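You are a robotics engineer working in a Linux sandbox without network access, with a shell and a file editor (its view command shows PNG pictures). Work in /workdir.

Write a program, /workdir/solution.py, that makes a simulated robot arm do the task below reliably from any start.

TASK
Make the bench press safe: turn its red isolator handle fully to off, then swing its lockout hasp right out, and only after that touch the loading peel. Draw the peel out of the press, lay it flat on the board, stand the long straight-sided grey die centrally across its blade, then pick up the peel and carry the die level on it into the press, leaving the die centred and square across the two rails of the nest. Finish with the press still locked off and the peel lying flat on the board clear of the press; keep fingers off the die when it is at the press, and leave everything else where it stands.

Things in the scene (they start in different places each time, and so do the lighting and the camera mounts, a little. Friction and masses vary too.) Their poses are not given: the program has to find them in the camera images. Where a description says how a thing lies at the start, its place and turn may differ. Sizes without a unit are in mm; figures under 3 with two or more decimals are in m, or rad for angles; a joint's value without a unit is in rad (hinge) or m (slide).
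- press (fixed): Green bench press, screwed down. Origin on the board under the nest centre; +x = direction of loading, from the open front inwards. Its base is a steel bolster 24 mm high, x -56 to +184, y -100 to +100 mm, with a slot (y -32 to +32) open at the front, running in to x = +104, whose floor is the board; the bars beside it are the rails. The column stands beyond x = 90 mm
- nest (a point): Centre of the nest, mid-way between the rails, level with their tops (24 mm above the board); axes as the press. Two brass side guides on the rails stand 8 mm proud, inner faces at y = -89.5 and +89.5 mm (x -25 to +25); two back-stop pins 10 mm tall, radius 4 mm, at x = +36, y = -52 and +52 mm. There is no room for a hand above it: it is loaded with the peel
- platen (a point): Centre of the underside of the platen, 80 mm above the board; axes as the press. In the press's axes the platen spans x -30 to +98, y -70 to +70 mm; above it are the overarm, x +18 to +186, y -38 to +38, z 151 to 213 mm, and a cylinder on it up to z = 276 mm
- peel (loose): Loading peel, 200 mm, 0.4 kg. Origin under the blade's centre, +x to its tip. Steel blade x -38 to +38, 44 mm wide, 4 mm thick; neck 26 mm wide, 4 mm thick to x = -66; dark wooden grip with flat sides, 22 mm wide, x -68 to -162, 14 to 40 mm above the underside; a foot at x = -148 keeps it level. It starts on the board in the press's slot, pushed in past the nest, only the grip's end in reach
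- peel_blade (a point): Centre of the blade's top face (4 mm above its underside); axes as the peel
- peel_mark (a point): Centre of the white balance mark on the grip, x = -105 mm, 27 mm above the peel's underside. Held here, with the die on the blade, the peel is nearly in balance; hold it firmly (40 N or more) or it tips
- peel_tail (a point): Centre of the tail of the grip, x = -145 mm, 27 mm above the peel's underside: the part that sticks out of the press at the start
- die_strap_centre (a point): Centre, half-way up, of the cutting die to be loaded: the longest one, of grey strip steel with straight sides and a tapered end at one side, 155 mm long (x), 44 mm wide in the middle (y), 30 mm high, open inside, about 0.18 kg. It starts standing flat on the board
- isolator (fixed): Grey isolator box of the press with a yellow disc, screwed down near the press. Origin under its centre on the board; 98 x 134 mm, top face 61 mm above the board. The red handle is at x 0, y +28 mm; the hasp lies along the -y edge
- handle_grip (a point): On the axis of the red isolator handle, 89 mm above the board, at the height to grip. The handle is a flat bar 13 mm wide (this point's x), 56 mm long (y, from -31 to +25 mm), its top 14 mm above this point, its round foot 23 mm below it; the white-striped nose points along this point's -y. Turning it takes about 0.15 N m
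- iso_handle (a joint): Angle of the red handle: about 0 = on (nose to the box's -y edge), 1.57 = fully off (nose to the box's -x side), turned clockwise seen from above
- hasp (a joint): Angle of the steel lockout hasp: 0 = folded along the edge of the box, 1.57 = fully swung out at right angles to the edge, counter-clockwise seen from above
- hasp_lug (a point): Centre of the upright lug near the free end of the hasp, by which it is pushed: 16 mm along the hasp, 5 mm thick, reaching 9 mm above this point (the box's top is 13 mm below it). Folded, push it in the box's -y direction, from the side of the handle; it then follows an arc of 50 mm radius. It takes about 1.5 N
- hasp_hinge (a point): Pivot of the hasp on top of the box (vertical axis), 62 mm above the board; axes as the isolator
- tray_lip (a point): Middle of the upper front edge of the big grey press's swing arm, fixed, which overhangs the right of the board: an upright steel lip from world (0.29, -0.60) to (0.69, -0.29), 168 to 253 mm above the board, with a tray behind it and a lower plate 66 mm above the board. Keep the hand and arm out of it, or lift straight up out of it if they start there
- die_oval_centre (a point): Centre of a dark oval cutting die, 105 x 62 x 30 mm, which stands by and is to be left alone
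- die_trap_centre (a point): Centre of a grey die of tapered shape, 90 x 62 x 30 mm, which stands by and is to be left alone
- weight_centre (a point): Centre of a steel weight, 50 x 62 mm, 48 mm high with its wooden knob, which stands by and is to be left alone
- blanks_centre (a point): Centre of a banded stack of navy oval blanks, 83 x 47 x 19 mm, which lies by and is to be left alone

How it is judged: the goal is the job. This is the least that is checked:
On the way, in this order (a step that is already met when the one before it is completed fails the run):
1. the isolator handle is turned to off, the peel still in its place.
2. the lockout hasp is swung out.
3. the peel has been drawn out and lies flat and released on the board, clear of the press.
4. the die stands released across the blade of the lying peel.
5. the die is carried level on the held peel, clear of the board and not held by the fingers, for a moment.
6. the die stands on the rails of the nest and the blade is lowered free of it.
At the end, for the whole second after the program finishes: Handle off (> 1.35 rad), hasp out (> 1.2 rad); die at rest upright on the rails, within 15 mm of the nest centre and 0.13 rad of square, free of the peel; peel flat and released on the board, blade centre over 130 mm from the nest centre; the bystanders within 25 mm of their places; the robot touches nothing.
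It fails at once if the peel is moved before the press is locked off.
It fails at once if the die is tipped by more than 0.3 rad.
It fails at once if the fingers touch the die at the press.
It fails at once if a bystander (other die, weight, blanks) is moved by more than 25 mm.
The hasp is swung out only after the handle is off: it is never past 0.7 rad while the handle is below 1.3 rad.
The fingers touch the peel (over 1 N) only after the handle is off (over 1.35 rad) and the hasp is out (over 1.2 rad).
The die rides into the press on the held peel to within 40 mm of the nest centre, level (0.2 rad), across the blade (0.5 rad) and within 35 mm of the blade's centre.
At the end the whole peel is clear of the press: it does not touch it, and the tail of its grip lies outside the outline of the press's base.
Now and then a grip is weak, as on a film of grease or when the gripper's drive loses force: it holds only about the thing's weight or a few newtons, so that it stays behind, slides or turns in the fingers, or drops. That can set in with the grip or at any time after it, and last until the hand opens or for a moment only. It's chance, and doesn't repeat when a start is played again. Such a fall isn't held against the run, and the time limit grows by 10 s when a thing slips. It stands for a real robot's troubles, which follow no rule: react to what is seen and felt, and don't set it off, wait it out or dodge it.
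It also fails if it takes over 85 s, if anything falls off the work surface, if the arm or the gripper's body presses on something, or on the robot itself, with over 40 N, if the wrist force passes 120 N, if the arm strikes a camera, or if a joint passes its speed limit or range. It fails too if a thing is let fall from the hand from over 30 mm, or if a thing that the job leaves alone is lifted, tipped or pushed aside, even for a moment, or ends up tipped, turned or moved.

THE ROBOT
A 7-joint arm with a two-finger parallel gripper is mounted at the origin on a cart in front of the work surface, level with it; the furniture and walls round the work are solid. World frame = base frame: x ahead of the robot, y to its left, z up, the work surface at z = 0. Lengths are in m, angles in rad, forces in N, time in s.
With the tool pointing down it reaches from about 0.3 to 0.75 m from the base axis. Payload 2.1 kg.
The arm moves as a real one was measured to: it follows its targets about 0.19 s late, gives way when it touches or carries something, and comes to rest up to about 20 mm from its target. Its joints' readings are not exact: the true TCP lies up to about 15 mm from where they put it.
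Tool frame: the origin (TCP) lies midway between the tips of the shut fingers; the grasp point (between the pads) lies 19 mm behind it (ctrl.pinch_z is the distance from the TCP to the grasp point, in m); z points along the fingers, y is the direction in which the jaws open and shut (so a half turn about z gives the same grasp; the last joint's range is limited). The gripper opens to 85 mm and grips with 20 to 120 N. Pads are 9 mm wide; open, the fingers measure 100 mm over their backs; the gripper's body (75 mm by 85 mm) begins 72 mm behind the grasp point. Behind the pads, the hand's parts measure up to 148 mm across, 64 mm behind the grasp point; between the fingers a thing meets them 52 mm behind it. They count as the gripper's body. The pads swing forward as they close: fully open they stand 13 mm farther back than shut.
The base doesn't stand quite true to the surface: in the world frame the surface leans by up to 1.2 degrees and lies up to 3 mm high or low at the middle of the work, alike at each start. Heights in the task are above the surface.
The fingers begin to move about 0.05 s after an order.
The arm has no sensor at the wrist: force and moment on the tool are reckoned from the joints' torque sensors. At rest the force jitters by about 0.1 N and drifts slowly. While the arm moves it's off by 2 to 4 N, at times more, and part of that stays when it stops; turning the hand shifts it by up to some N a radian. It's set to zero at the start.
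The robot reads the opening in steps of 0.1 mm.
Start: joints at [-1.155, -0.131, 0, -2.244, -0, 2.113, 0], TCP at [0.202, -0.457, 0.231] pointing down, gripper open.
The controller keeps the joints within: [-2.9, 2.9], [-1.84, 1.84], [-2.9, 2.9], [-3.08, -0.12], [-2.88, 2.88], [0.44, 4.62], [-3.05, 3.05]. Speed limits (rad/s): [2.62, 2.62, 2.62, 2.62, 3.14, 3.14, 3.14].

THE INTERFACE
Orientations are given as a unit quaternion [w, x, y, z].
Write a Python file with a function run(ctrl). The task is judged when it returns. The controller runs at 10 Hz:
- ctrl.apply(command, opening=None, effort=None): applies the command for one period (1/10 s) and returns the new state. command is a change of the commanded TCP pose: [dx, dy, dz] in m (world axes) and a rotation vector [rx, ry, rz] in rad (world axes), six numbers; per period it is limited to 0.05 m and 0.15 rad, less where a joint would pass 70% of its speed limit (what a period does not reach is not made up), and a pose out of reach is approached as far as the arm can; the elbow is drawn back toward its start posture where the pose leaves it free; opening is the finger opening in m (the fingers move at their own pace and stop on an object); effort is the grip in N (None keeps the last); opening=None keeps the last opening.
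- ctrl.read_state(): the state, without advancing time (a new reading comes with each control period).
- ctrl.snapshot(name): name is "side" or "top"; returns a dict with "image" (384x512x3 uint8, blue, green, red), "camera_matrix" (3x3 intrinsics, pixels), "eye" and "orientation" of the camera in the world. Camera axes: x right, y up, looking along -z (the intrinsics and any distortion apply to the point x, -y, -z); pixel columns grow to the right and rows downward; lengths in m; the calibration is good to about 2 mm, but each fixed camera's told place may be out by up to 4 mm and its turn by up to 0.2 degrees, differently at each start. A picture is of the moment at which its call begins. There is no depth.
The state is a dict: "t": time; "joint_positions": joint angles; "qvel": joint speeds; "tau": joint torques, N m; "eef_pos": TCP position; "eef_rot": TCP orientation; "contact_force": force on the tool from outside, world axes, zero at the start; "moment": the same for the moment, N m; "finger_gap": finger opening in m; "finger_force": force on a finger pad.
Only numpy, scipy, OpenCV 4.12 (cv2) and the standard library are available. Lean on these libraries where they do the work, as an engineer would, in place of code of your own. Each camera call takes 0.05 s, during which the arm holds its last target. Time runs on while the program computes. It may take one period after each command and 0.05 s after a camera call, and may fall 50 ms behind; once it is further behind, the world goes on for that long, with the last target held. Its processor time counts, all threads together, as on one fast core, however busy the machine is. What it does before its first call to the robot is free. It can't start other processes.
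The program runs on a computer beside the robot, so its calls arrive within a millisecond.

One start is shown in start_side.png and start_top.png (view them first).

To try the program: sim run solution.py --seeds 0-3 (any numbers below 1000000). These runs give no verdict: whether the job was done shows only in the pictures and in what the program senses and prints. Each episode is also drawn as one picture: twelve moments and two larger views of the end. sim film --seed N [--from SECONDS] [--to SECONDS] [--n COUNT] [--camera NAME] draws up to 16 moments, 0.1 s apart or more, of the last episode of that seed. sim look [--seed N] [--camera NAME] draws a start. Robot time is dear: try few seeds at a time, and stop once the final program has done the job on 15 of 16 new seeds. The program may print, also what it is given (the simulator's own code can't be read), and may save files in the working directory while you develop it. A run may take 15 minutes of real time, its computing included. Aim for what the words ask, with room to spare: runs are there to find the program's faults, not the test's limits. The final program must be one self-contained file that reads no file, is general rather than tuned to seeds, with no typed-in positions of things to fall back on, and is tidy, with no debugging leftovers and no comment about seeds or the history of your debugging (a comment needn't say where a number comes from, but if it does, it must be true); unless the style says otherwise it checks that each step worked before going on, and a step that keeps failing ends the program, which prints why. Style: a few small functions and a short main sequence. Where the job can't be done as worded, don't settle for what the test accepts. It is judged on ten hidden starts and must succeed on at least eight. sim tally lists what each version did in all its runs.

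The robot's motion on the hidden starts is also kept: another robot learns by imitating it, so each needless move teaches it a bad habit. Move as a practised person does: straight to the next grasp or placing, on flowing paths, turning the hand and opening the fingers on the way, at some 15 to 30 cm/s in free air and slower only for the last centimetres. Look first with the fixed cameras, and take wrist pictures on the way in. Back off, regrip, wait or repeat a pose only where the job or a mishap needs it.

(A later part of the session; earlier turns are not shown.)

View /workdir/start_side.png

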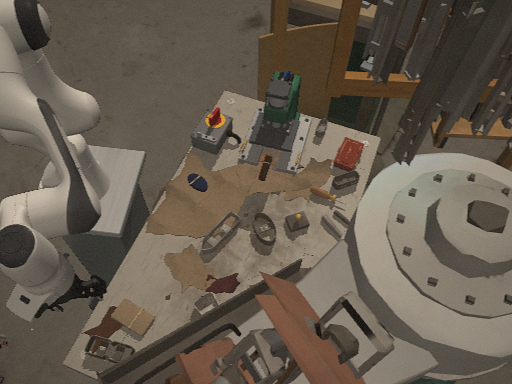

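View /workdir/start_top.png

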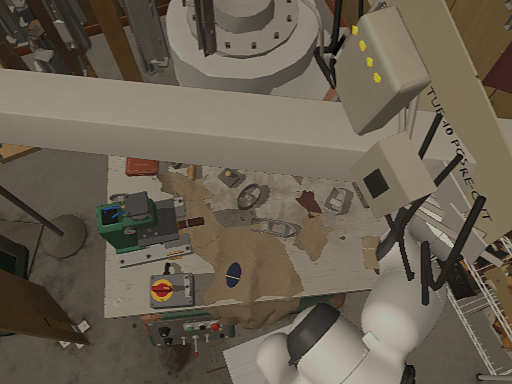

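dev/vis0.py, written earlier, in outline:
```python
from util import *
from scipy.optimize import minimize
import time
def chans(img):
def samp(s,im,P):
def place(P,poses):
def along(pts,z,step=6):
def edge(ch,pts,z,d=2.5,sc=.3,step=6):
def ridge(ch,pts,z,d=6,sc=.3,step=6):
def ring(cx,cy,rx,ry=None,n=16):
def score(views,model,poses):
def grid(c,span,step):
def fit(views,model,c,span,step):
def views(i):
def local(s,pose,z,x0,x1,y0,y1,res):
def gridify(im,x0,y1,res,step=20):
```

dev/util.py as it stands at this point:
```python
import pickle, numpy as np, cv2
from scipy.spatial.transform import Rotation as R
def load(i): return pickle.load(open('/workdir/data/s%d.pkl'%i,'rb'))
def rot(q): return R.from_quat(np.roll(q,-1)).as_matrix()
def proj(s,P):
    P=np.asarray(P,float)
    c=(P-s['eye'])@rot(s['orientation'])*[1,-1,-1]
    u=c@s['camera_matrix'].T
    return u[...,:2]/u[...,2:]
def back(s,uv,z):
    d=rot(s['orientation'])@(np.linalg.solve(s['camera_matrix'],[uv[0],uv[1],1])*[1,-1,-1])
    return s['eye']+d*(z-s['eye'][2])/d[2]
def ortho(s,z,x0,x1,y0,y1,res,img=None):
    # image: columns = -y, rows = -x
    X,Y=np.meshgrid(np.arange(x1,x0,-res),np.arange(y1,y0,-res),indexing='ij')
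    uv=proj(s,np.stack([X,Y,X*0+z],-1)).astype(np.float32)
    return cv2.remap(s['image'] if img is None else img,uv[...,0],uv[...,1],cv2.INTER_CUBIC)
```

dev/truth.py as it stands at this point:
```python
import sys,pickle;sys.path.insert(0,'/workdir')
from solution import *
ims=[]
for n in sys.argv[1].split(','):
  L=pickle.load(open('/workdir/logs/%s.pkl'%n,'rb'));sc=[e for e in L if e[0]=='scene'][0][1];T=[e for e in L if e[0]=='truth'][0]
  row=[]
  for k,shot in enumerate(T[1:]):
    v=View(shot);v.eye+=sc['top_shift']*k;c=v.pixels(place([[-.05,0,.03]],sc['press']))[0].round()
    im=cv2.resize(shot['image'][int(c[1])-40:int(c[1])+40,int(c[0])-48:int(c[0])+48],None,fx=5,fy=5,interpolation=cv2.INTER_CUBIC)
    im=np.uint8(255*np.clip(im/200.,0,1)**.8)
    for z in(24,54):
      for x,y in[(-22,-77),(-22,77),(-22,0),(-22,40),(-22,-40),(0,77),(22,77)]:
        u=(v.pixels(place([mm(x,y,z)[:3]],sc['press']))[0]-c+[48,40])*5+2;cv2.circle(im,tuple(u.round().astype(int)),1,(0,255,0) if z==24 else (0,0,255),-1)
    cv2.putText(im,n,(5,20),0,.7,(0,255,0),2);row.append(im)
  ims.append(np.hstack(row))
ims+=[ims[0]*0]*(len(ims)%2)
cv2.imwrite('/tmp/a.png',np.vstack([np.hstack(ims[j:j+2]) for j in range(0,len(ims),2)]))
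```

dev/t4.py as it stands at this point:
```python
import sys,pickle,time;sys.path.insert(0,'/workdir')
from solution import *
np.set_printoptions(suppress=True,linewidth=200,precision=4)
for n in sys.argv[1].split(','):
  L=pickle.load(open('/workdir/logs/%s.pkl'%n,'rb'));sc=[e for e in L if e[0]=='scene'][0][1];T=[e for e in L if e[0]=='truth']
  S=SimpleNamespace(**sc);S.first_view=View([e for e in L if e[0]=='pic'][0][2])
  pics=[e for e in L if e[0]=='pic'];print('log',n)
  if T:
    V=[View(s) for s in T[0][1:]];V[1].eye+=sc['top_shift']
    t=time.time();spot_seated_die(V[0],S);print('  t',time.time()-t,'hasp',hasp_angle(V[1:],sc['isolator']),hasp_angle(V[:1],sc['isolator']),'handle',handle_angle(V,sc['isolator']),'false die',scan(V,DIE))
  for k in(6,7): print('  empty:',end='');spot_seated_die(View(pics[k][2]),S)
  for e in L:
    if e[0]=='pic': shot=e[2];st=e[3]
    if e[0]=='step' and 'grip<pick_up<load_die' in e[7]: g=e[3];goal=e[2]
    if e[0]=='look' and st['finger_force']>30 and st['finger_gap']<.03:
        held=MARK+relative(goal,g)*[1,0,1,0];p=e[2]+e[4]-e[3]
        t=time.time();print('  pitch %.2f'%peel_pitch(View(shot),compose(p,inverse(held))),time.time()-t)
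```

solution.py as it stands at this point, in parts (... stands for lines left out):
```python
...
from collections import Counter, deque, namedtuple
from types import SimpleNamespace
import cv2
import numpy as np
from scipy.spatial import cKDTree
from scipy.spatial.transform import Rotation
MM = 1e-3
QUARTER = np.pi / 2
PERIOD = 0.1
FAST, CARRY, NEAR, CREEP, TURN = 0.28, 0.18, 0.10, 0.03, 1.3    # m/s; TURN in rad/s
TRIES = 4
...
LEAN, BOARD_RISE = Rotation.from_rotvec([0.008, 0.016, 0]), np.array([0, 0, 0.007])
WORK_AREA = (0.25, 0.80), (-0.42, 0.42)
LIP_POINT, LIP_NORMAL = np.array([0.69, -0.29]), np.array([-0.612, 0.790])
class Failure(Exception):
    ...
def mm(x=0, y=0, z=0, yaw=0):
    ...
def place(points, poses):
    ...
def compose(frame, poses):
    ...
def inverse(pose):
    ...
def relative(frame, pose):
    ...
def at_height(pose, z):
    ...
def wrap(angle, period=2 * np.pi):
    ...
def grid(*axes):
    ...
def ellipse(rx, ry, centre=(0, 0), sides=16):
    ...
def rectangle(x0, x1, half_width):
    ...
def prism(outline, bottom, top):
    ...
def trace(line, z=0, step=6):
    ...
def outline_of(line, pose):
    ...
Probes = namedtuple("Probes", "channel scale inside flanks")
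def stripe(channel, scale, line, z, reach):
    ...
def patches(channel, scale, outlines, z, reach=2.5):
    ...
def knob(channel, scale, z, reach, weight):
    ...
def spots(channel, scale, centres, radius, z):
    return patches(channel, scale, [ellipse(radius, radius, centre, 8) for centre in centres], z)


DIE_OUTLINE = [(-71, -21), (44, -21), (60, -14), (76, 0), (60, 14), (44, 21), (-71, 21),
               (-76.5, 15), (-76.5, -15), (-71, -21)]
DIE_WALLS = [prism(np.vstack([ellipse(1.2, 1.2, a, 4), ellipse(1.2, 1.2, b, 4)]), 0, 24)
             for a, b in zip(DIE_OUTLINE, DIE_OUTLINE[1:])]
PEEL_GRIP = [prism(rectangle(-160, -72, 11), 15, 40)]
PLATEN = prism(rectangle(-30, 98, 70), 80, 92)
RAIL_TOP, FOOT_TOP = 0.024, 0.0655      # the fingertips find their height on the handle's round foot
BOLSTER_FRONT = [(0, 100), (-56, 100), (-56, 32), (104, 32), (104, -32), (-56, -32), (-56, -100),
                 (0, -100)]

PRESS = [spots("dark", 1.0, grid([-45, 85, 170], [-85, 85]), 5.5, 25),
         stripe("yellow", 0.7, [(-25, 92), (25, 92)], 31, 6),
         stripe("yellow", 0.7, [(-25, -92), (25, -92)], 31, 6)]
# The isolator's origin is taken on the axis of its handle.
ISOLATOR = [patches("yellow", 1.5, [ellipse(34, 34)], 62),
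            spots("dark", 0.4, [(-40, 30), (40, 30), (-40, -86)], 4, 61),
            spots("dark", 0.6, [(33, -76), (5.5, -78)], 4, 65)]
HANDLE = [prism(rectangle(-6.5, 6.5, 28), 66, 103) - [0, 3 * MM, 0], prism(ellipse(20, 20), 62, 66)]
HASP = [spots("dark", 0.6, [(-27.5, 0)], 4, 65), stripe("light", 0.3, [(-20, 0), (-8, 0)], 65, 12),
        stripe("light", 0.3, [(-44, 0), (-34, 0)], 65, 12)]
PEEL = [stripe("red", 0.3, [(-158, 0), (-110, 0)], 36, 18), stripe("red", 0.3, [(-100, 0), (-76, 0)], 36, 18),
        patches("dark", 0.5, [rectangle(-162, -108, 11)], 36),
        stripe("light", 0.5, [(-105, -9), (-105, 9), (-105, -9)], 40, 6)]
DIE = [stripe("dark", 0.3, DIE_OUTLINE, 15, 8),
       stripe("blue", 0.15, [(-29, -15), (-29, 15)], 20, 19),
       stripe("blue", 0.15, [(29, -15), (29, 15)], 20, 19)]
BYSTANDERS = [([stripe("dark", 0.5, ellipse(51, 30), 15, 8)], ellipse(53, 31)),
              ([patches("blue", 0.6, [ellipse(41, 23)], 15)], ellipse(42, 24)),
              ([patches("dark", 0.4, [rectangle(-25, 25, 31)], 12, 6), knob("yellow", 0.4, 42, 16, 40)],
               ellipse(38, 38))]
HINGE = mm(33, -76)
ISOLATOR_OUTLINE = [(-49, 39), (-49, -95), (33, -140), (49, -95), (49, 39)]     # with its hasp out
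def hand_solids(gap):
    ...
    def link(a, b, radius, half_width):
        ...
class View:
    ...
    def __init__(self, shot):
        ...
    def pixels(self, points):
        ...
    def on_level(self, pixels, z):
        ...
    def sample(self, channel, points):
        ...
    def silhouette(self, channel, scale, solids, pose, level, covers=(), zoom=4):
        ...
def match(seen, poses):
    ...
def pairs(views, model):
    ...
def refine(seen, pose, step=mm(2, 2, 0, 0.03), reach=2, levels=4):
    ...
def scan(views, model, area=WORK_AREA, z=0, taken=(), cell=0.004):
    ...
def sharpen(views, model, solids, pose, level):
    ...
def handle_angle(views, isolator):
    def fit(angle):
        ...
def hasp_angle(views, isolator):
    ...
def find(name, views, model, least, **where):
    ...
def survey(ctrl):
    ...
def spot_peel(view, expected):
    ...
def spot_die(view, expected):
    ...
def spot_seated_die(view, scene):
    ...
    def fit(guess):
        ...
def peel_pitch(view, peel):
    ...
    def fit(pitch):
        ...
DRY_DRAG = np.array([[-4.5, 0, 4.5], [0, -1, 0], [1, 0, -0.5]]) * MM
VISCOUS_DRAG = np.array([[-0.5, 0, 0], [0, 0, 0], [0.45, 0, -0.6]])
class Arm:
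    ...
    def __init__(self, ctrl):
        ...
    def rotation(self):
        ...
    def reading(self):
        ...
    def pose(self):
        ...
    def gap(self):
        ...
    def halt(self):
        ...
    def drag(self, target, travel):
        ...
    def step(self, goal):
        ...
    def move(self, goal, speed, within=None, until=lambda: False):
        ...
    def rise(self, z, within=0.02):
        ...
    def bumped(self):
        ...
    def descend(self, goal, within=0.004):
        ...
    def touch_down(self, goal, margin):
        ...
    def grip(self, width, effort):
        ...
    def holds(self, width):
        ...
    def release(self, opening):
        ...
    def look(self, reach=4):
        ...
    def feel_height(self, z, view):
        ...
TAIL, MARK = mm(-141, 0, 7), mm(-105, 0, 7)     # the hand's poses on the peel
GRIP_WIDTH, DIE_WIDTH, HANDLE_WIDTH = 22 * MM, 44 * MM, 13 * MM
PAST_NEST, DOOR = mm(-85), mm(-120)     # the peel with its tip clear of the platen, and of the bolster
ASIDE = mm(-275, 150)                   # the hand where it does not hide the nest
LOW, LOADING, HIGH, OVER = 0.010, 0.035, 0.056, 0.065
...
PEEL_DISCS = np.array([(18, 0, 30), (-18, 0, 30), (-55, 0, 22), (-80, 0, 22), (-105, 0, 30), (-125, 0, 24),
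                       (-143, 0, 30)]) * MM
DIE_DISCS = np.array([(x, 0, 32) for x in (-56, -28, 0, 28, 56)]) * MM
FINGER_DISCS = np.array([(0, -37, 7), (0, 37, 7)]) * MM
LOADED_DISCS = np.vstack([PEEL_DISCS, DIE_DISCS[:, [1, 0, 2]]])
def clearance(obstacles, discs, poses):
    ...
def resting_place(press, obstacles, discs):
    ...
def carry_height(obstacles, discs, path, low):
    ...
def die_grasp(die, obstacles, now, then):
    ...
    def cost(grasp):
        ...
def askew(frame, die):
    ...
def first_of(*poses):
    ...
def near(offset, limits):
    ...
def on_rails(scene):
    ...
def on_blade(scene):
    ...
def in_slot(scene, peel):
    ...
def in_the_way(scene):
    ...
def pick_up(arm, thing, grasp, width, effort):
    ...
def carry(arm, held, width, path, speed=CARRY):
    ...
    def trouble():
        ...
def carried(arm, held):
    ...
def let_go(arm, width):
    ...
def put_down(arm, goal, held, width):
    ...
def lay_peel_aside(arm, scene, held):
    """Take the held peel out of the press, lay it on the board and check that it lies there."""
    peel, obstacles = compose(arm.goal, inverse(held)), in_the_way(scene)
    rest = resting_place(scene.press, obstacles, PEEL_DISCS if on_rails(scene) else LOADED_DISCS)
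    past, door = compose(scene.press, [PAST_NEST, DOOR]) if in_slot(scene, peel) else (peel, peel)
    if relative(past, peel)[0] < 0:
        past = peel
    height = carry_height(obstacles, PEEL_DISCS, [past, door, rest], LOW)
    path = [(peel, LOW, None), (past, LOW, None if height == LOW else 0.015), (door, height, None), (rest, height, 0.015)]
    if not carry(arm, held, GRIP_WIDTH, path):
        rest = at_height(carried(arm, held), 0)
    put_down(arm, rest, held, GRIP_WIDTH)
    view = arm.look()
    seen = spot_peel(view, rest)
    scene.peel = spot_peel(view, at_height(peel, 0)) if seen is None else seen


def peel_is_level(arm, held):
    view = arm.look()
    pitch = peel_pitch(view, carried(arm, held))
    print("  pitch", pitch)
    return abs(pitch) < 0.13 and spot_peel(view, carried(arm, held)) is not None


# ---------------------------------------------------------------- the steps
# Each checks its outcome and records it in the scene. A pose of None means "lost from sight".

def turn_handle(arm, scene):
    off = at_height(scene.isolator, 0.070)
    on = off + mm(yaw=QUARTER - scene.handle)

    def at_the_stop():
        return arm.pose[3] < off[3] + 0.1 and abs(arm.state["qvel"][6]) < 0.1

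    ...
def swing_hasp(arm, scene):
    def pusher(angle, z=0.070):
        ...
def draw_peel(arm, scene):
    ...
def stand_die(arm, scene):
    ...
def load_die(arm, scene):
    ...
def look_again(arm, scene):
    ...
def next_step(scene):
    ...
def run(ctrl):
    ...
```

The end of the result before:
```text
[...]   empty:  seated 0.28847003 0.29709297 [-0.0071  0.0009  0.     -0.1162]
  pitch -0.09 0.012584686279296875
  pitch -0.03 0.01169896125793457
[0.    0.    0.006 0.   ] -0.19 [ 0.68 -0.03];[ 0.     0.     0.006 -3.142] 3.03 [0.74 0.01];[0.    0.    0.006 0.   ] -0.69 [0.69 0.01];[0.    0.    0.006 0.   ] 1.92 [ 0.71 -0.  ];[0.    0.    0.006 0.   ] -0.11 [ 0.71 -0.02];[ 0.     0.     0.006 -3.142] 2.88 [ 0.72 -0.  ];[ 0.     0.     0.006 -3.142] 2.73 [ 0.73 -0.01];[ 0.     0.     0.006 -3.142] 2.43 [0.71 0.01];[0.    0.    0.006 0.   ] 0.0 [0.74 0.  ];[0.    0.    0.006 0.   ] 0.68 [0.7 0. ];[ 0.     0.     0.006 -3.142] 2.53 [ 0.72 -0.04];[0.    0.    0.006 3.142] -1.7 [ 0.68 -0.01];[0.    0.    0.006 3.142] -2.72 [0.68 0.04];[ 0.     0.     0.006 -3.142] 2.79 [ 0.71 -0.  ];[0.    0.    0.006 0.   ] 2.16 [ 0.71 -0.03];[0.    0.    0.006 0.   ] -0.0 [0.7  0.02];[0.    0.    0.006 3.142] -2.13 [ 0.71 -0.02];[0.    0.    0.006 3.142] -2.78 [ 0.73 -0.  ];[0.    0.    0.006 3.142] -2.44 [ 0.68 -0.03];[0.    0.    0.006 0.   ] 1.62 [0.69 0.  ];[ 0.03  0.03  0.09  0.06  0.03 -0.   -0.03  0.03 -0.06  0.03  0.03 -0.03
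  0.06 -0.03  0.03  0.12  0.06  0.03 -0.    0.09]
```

```bash
cd /workdir; python3 - <<'E'
s=open('solution.py').read()
def rep(a,b):
    global s
    assert s.count(a)==1,(a,s.count(a)); s=s.replace(a,b)
rep('''    put_down(arm, rest, held, GRIP_WIDTH)
    view = arm.look()
    seen = spot_peel(view, rest)
    scene.peel = spot_peel(view, at_height(peel, 0)) if seen is None else seen
''','''    landed, view = put_down(arm, rest, held, GRIP_WIDTH), arm.look()
    seen = spot_peel(view, rest)
    if seen is None:
        scene.peel = spot_peel(view, at_height(peel, 0))        # it may have stayed behind
    elif landed is not None and near(compose(seen, TAIL) - compose(landed, TAIL), mm(7, 7, 7, 0.12)):
        scene.peel = landed         # the hand hides too much of it to improve on what was felt
    else:
        scene.peel = seen
''')
rep("abs(pitch) < 0.13","abs(pitch) < 0.14")
open('solution.py','w').write(s)
E
python3 dev/mk.py; sim run dev/rec.py --seeds 14-17
```

```text
seed 14: ran (65.41 s, 1.51 s of it while the program computed)
  peaks (forces smoothed over 0.04 s; joint_speed as a share of its limit): {'wrist_N': 11.33, 'joint_speed': 0.59}
  printed:
      1.0 s  turn_handle
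      9.4 s  swing_hasp
     14.6 s  draw_peel
      landed True [ 0.0025  0.0017 -0.0003  0.0075]
      peel 0.69284064 [0.009  0.0046 0.     0.0113]
     19.7 s  stand_die
      peel 0.7127205 [ 0.0034 -0.0007  0.     -0.0225]
      landed True [ 0.0036  0.0001  0.0011 -0.0024]
      die 0.34213495 [-0.0077  0.0014  0.     -0.0613]
      peel 0.7036557 [-0.     -0.0004  0.     -0.0019]
     28.1 s  load_die
      pitch 0.08999999999999964
      peel 0.7235839 [0.0009 0.0048 0.     0.0169]
      pitch 0.059999999999999665
      peel 0.779151 [ 0.0013  0.001   0.     -0.0131]
      landed True [ 0.0028  0.0005 -0.      0.0004]
      peel 0.63509214 [ 0.0056  0.0016  0.     -0.0075]
      seated 0.5552888 0.11967573 [-0.0021  0.008   0.     -0.1275]
     38.9 s  load_die
      pitch -0.15000000000000013
      landed True [ 0.0008 -0.0028  0.0104 -0.0006]
     47.0 s  look_again
      seated 0.5476317 0.11781408 [-0.0023  0.0081  0.     -0.1275]
     50.1 s  load_die
      pitch 0.11999999999999961
      peel 0.77940136 [0.0028 0.0052 0.     0.0169]
      pitch 0.08999999999999964
      peel 0.7585991 [ 0.0028 -0.      0.     -0.0225]
      landed True [ 0.0025  0.0009 -0.0001  0.0007]
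      peel 0.67730474 [0.0071 0.0033 0.     0.0038]
      seated 0.4827128 0.12279232 [0.0009 0.0054 0.     0.0112]
    done: the press is locked off, the die is in the nest and the peel lies clear
    done at 62.3083
    log 11
seed 15: ran (53.91 s, 1.56 s of it while the program computed)
  peaks (forces smoothed over 0.04 s; joint_speed as a share of its limit): {'wrist_N': 11.35, 'joint_speed': 0.47}
  printed:
      1.1 s  turn_handle
      9.5 s  swing_hasp
     14.5 s  draw_peel
      landed True [ 0.0019  0.0001 -0.0006  0.0055]
      peel 0.70028013 [0.0062 0.009  0.     0.0469]
     20.1 s  stand_die
      peel 0.76034 [0.003  0.0034 0.     0.0037]
      landed True [ 0.0036 -0.0004  0.0005  0.0019]
      die 0.32468304 [ 0.0034  0.0009  0.     -0.0056]
      peel 0.7662553 [ 0.0004 -0.0005  0.     -0.0056]
     28.1 s  load_die
      pitch 0.14999999999999958
      landed True [ 0.0014 -0.0018  0.0001  0.0037]
     35.6 s  look_again
      seated 0.30144635 0.30312273 [-0.0054  0.0094  0.     -0.0938]
     38.3 s  load_die
      pitch 0.11999999999999961
      peel 0.71965843 [0.0026 0.005  0.     0.0169]
      pitch 0.059999999999999665
      peel 0.7426336 [ 0.0018  0.0004  0.     -0.0131]
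      landed True [0.003  0.     0.0001 0.0006]
      peel 0.7362208 [0.0079 0.0037 0.     0.0037]
      seated 0.6985987 0.09588032 [-0.0026  0.0009  0.     -0.0225]
    done: the press is locked off, the die is in the nest and the peel lies clear
    done at 50.8083
    log 10
seed 16: ran (40.93 s, 1.07 s of it while the program computed)
  peaks (forces smoothed over 0.04 s; joint_speed as a share of its limit): {'wrist_N': 12.4, 'joint_speed': 0.49}
  printed:
      1.1 s  turn_handle
      9.4 s  swing_hasp
     14.7 s  draw_peel
      landed True [ 0.0028  0.002  -0.0004  0.0069]
      peel 0.7001673 [ 0.0059 -0.0048  0.     -0.0619]
     20.0 s  stand_die
      peel 0.73583466 [ 0.0026  0.0014  0.     -0.0169]
      landed True [ 0.0011  0.0019 -0.0009  0.0014]
      die 0.27061775 [ 0.0028 -0.0007  0.     -0.015 ]
      peel 0.72868216 [ 0.     -0.0022  0.     -0.0169]
     26.7 s  load_die
      pitch 0.08999999999999964
      peel 0.6501731 [ 0.001  -0.0028  0.     -0.0431]
      pitch -2.7755575615628914e-16
      peel 0.75309676 [0.0003 0.0027 0.     0.0019]
      landed True [0.003  0.0005 0.     0.0005]
      peel 0.6883399 [ 0.0047  0.0003  0.     -0.0319]
      seated 0.62203234 0.24201326 [-0.0025  0.0046  0.     -0.03  ]
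    done: the press is locked off, the die is in the nest and the peel lies clear
    done at 37.825
    log 8
seed 17: ran (56.64 s, 1.59 s of it while the program computed)
  peaks (forces smoothed over 0.04 s; joint_speed as a share of its limit): {'wrist_N': 11.28, 'joint_speed': 0.48}
  printed:
      1.1 s  turn_handle
      9.5 s  swing_hasp
     14.6 s  draw_peel
      landed True [ 0.0002 -0.0016 -0.001  -0.0005]
      peel 0.63291305 [-0.0016  0.0017  0.     -0.0113]
     21.7 s  stand_die
      peel 0.7062962 [ 0.0011  0.0025  0.     -0.0131]
      landed True [-0.004  -0.0012  0.001   0.0003]
      die 0.39632255 [-0.0011  0.0015  0.     -0.0281]
      peel 0.75489485 [ 0.0002 -0.0002  0.     -0.0019]
     29.1 s  load_die
      pitch 0.14999999999999958
      landed True [ 0.0011 -0.0017  0.0001  0.0004]
     36.8 s  look_again
      seated 0.33179045 0.32851344 [-0.0058  0.001   0.      0.0488]
     39.3 s  load_die
      pitch 0.11999999999999961
      peel 0.754323 [ 0.0017  0.0007  0.     -0.0131]
      pitch 0.059999999999999665
      peel 0.7826902 [ 0.0013  0.0019  0.     -0.0094]
      landed True [ 0.0011 -0.0011 -0.0001 -0.0008]
      peel 0.7634111 [ 0.0041  0.0023  0.     -0.0094]
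      seated 0.53668845 0.06599239 [ 0.0006  0.0044  0.     -0.0075]
    done: the press is locked off, the die is in the nest and the peel lies clear
    done at 53.6417
    log 9
seed 14 drawn, picture: /workdir/pics/film_33_14.png
seed 15 drawn, picture: /workdir/pics/film_33_15.png
seed 16 drawn, picture: /workdir/pics/film_33_16.png
seed 17 drawn, picture: /workdir/pics/film_33_17.png
4 run
```

```bash
cd /workdir; cat > dev/t6.py <<'E'
import sys,pickle,time;sys.path.insert(0,'/workdir');sys.path.insert(0,'/workdir/dev')
from solution import *
from vis0 import gridify
import util
np.set_printoptions(suppress=True,linewidth=220,precision=2)
A=[[],[],[]]
def al(v,p,img,k):
    p=sharpen([v],PEEL,PEEL_GRIP,p,.03)
    xs=np.arange(-115,-95,.25);pr=[v.sample('light',place(grid([x*MM],np.arange(-8,9)*MM,[.04]),p)[None]).mean() for x in xs];x=xs[np.argmax(cv2.GaussianBlur(np.array(pr),(0,0),6))]
    p=compose(p,mm(x+105));g=grid(np.arange(30,-30,-.2)*MM,np.arange(-190,-40,.2)*MM,[.04])[:,[1,0,2]]
    A[k].append(cv2.remap(img,v.pixels(place(g,p)).reshape(300,750,2),None,cv2.INTER_CUBIC));return x+105
for i in range(20):
    d=util.load(i);V=[View(d[c][0]) for c in('side','top')];p=scan(V[:1],PEEL,area=((.5,.65),(.2,.33)))[1]
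    print([al(V[0],p,d['side'][0]['image'],0),al(V[1],refine(pairs(V[1:],PEEL),p,reach=5)[1],d['top'][0]['image'],1)],end='')
for n in range(4,12):
  L=pickle.load(open('/workdir/logs/%s.pkl'%n,'rb'))
  for e in L:
    if e[0]=='pic': shot=e[2];st=e[3]
    if e[0]=='look' and st['finger_force']>30 and st['finger_gap']>.03:
        v=View(shot);p=scan([v],PEEL,area=((.45,.65),(-.05,.12)))[1];print(al(v,p,shot['image'],2))
cv2.imwrite('/tmp/a.png',np.vstack([gridify(np.mean(a,0),-190,30,.2,10) for a in A]))
E
python3 dev/t6.py
```

View /tmp/a.png

```text
[np.float64(9.75), np.float64(1.0)][np.float64(2.25), np.float64(0.25)][np.float64(1.5), np.float64(0.75)][np.float64(0.75), np.float64(0.0)][np.float64(0.75), np.float64(0.0)][np.float64(1.5), np.float64(0.0)][np.float64(1.25), np.float64(1.5)][np.float64(1.0), np.float64(0.75)][np.float64(0.0), np.float64(0.5)][np.float64(0.0), np.float64(1.5)][np.float64(1.75), np.float64(0.25)][np.float64(0.25), np.float64(1.5)][np.float64(1.75), np.float64(1.0)][np.float64(1.5), np.float64(0.25)][np.float64(2.0), np.float64(1.5)][np.float64(1.5), np.float64(0.5)][np.float64(-0.25), np.float64(0.5)][np.float64(-1.25), np.float64(0.5)][np.float64(0.0), np.float64(1.5)][np.float64(2.0), np.float64(0.5)]2.5
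2.0
1.0
1.5
Traceback (most recent call last):
  File "/workdir/dev/t6.py", line 16, in <module>
    L=pickle.load(open('/workdir/logs/%s.pkl'%n,'rb'))
ModuleNotFoundError: No module named 'program'
```

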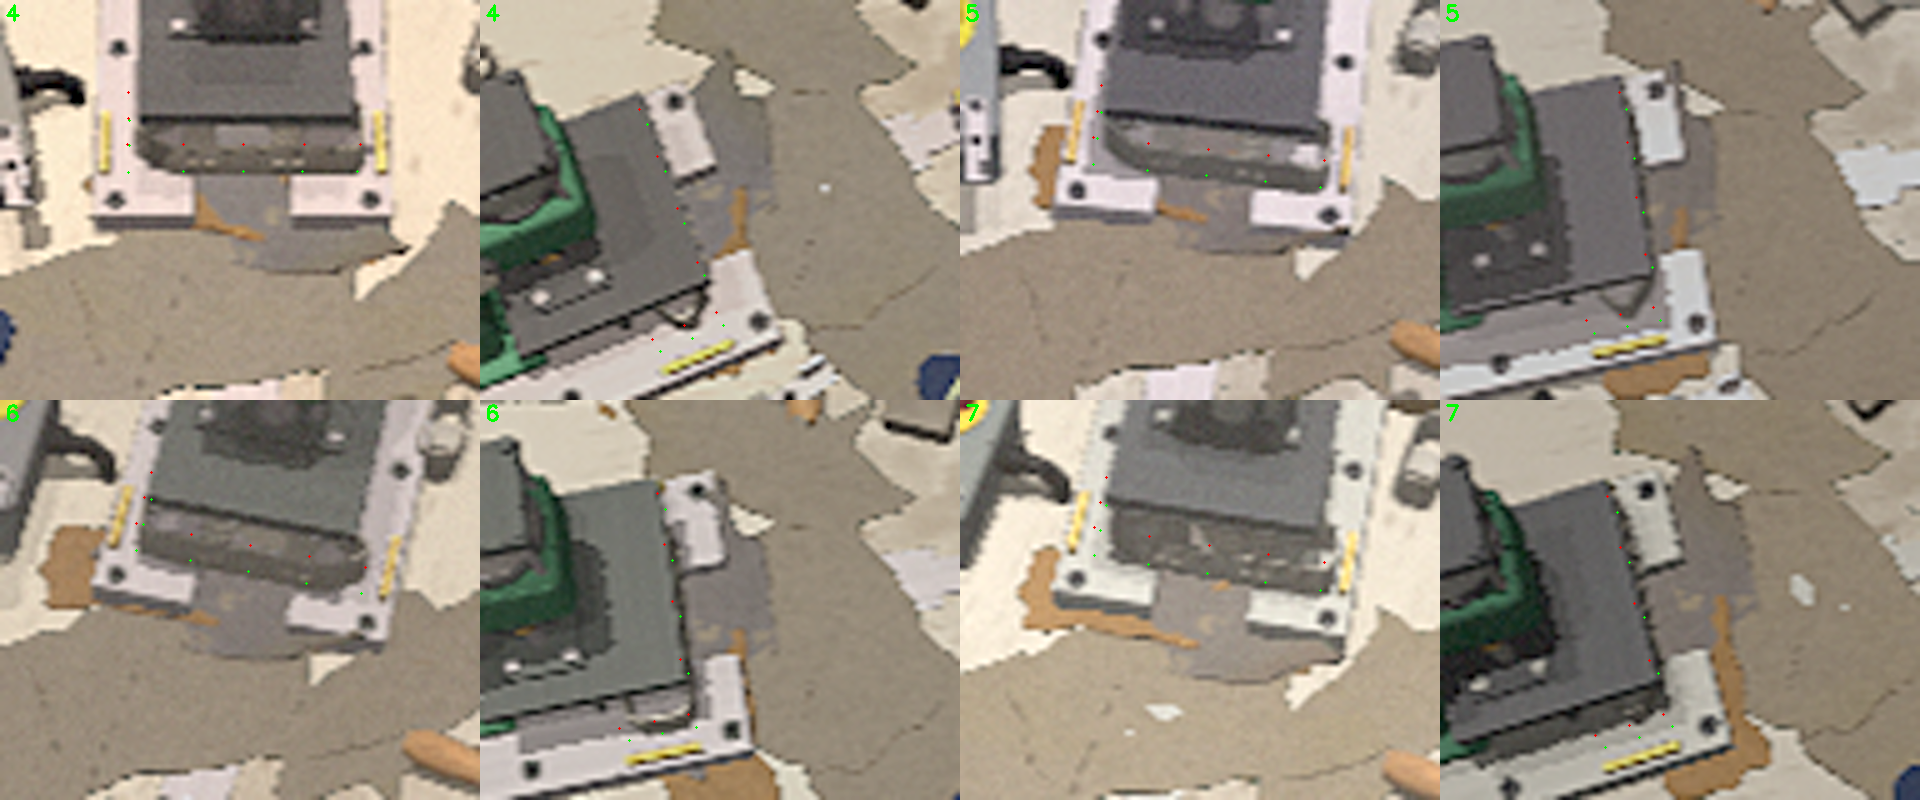

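```bash
cd /workdir; echo "from solution import *" > dev/program.py; sed -i 's/^    print(\[al/    ([al/; s/1)\],end=..)/1)])/' dev/t6.py; python3 dev/t6.py
```

View /tmp/a.png

```text
2.5
2.0
1.0
1.5
2.0
1.75
1.5
1.75
```

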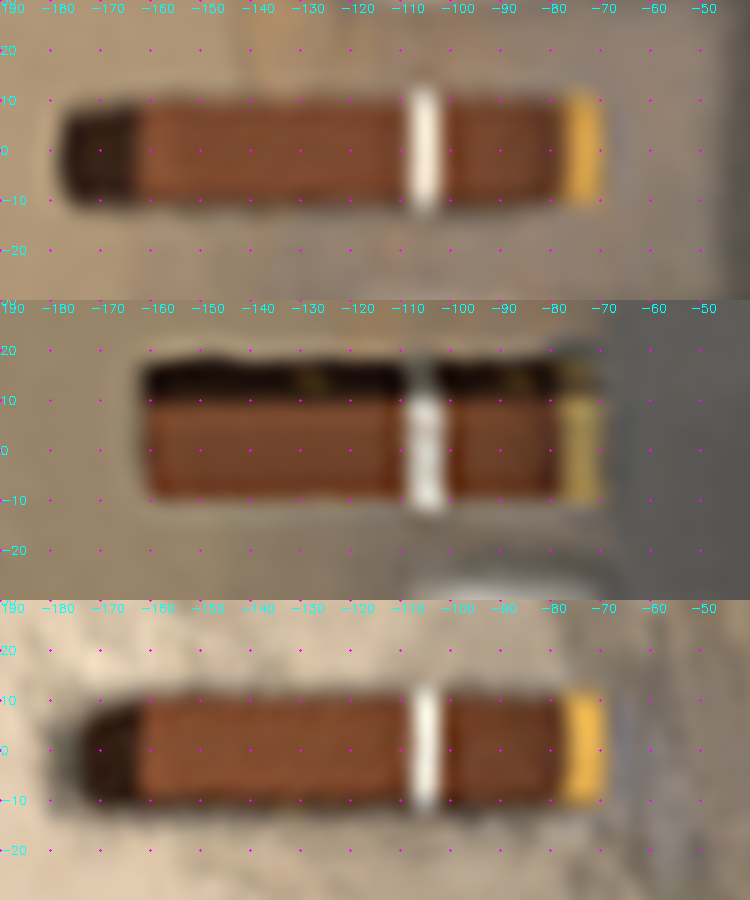

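```bash
cd /workdir; python3 - <<'E'
s=open('solution.py').read()
def rep(a,b):
    global s
    assert s.count(a)==1,(a,s.count(a)); s=s.replace(a,b)
rep("prism(rectangle(-160, -72, 11), 15, 40)]","prism(rectangle(-161.5, -77.5, 10.7), 18, 40)]       # the part that looks dark")
rep("[(-100, 0), (-76, 0)]","[(-100, 0), (-80, 0)]")
a=s.index("def peel_is_level");b=s.index("# ---------------------------------------------------------------- the steps")
s=s[:a]+'''def peel_is_level(arm, held):
    """True if the peel is firmly held and, in one of two pictures, has neither tipped nor slid."""
    for _ in range(2):
        view, peel = arm.look(), carried(arm, held)
        print("  pitch", peel_pitch(view, peel), arm.state["finger_force"])
        if arm.state["finger_force"] > 20 and abs(peel_pitch(view, peel)) < 0.14 and spot_peel(view, peel) is not None:
            return True
        arm.step(arm.goal)
    return False


'''+s[b:]
open('solution.py','w').write(s)
E
cat > dev/t7.py <<'E'
import sys,pickle,time;sys.path.insert(0,'/workdir')
from solution import *
import solution;solution.print=lambda *a:0
np.set_printoptions(suppress=True,linewidth=200,precision=4)
for n in range(2,12):
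  L=pickle.load(open('/workdir/logs/%s.pkl'%n,'rb'));out=[];flat=None;g=None
  for e in L:
    if e[0]=='pic': shot=e[2];st=e[3]
    if e[0]=='step': last=e
    if e[0]=='look' and 'stand_die' in last[7] and 'let_go' in last[7]:
        v=View(shot);flat=spot_peel(v,scan([v],PEEL,area=((.45,.65),(-.05,.12)))[1]);out.append(peel_pitch(v,flat))
    if e[0]=='step' and 'grip<pick_up<load_die' in e[7]: g=e[3]
    if e[0]=='look' and st['finger_force']>30 and st['finger_gap']<.03 and len(out)<3:
        held=relative(flat,g)*[1,0,1,0];p=e[2]+e[4]-e[3]
        out.append(peel_pitch(View(shot),compose(p,inverse(held))))
  print(n,np.round(out,2))
E
python3 dev/t7.py; python3 dev/truth.py 8,9,10,11
```

View /tmp/a.png

```text
2 [ 0.03  0.03 -0.03]
3 [-0.03  0.03 -0.09]
4 [-0.09 -0.03 -0.03]
5 [-0.   -0.   -0.03]
6 [-0.    0.06 -0.  ]
7 [-0.12 -0.06 -0.06]
8 [-0.   -0.   -0.09]
9 [0.06 0.09 0.18]
10 [-0.    0.06  0.27]
11 [-0.21 -0.   -0.06]
```

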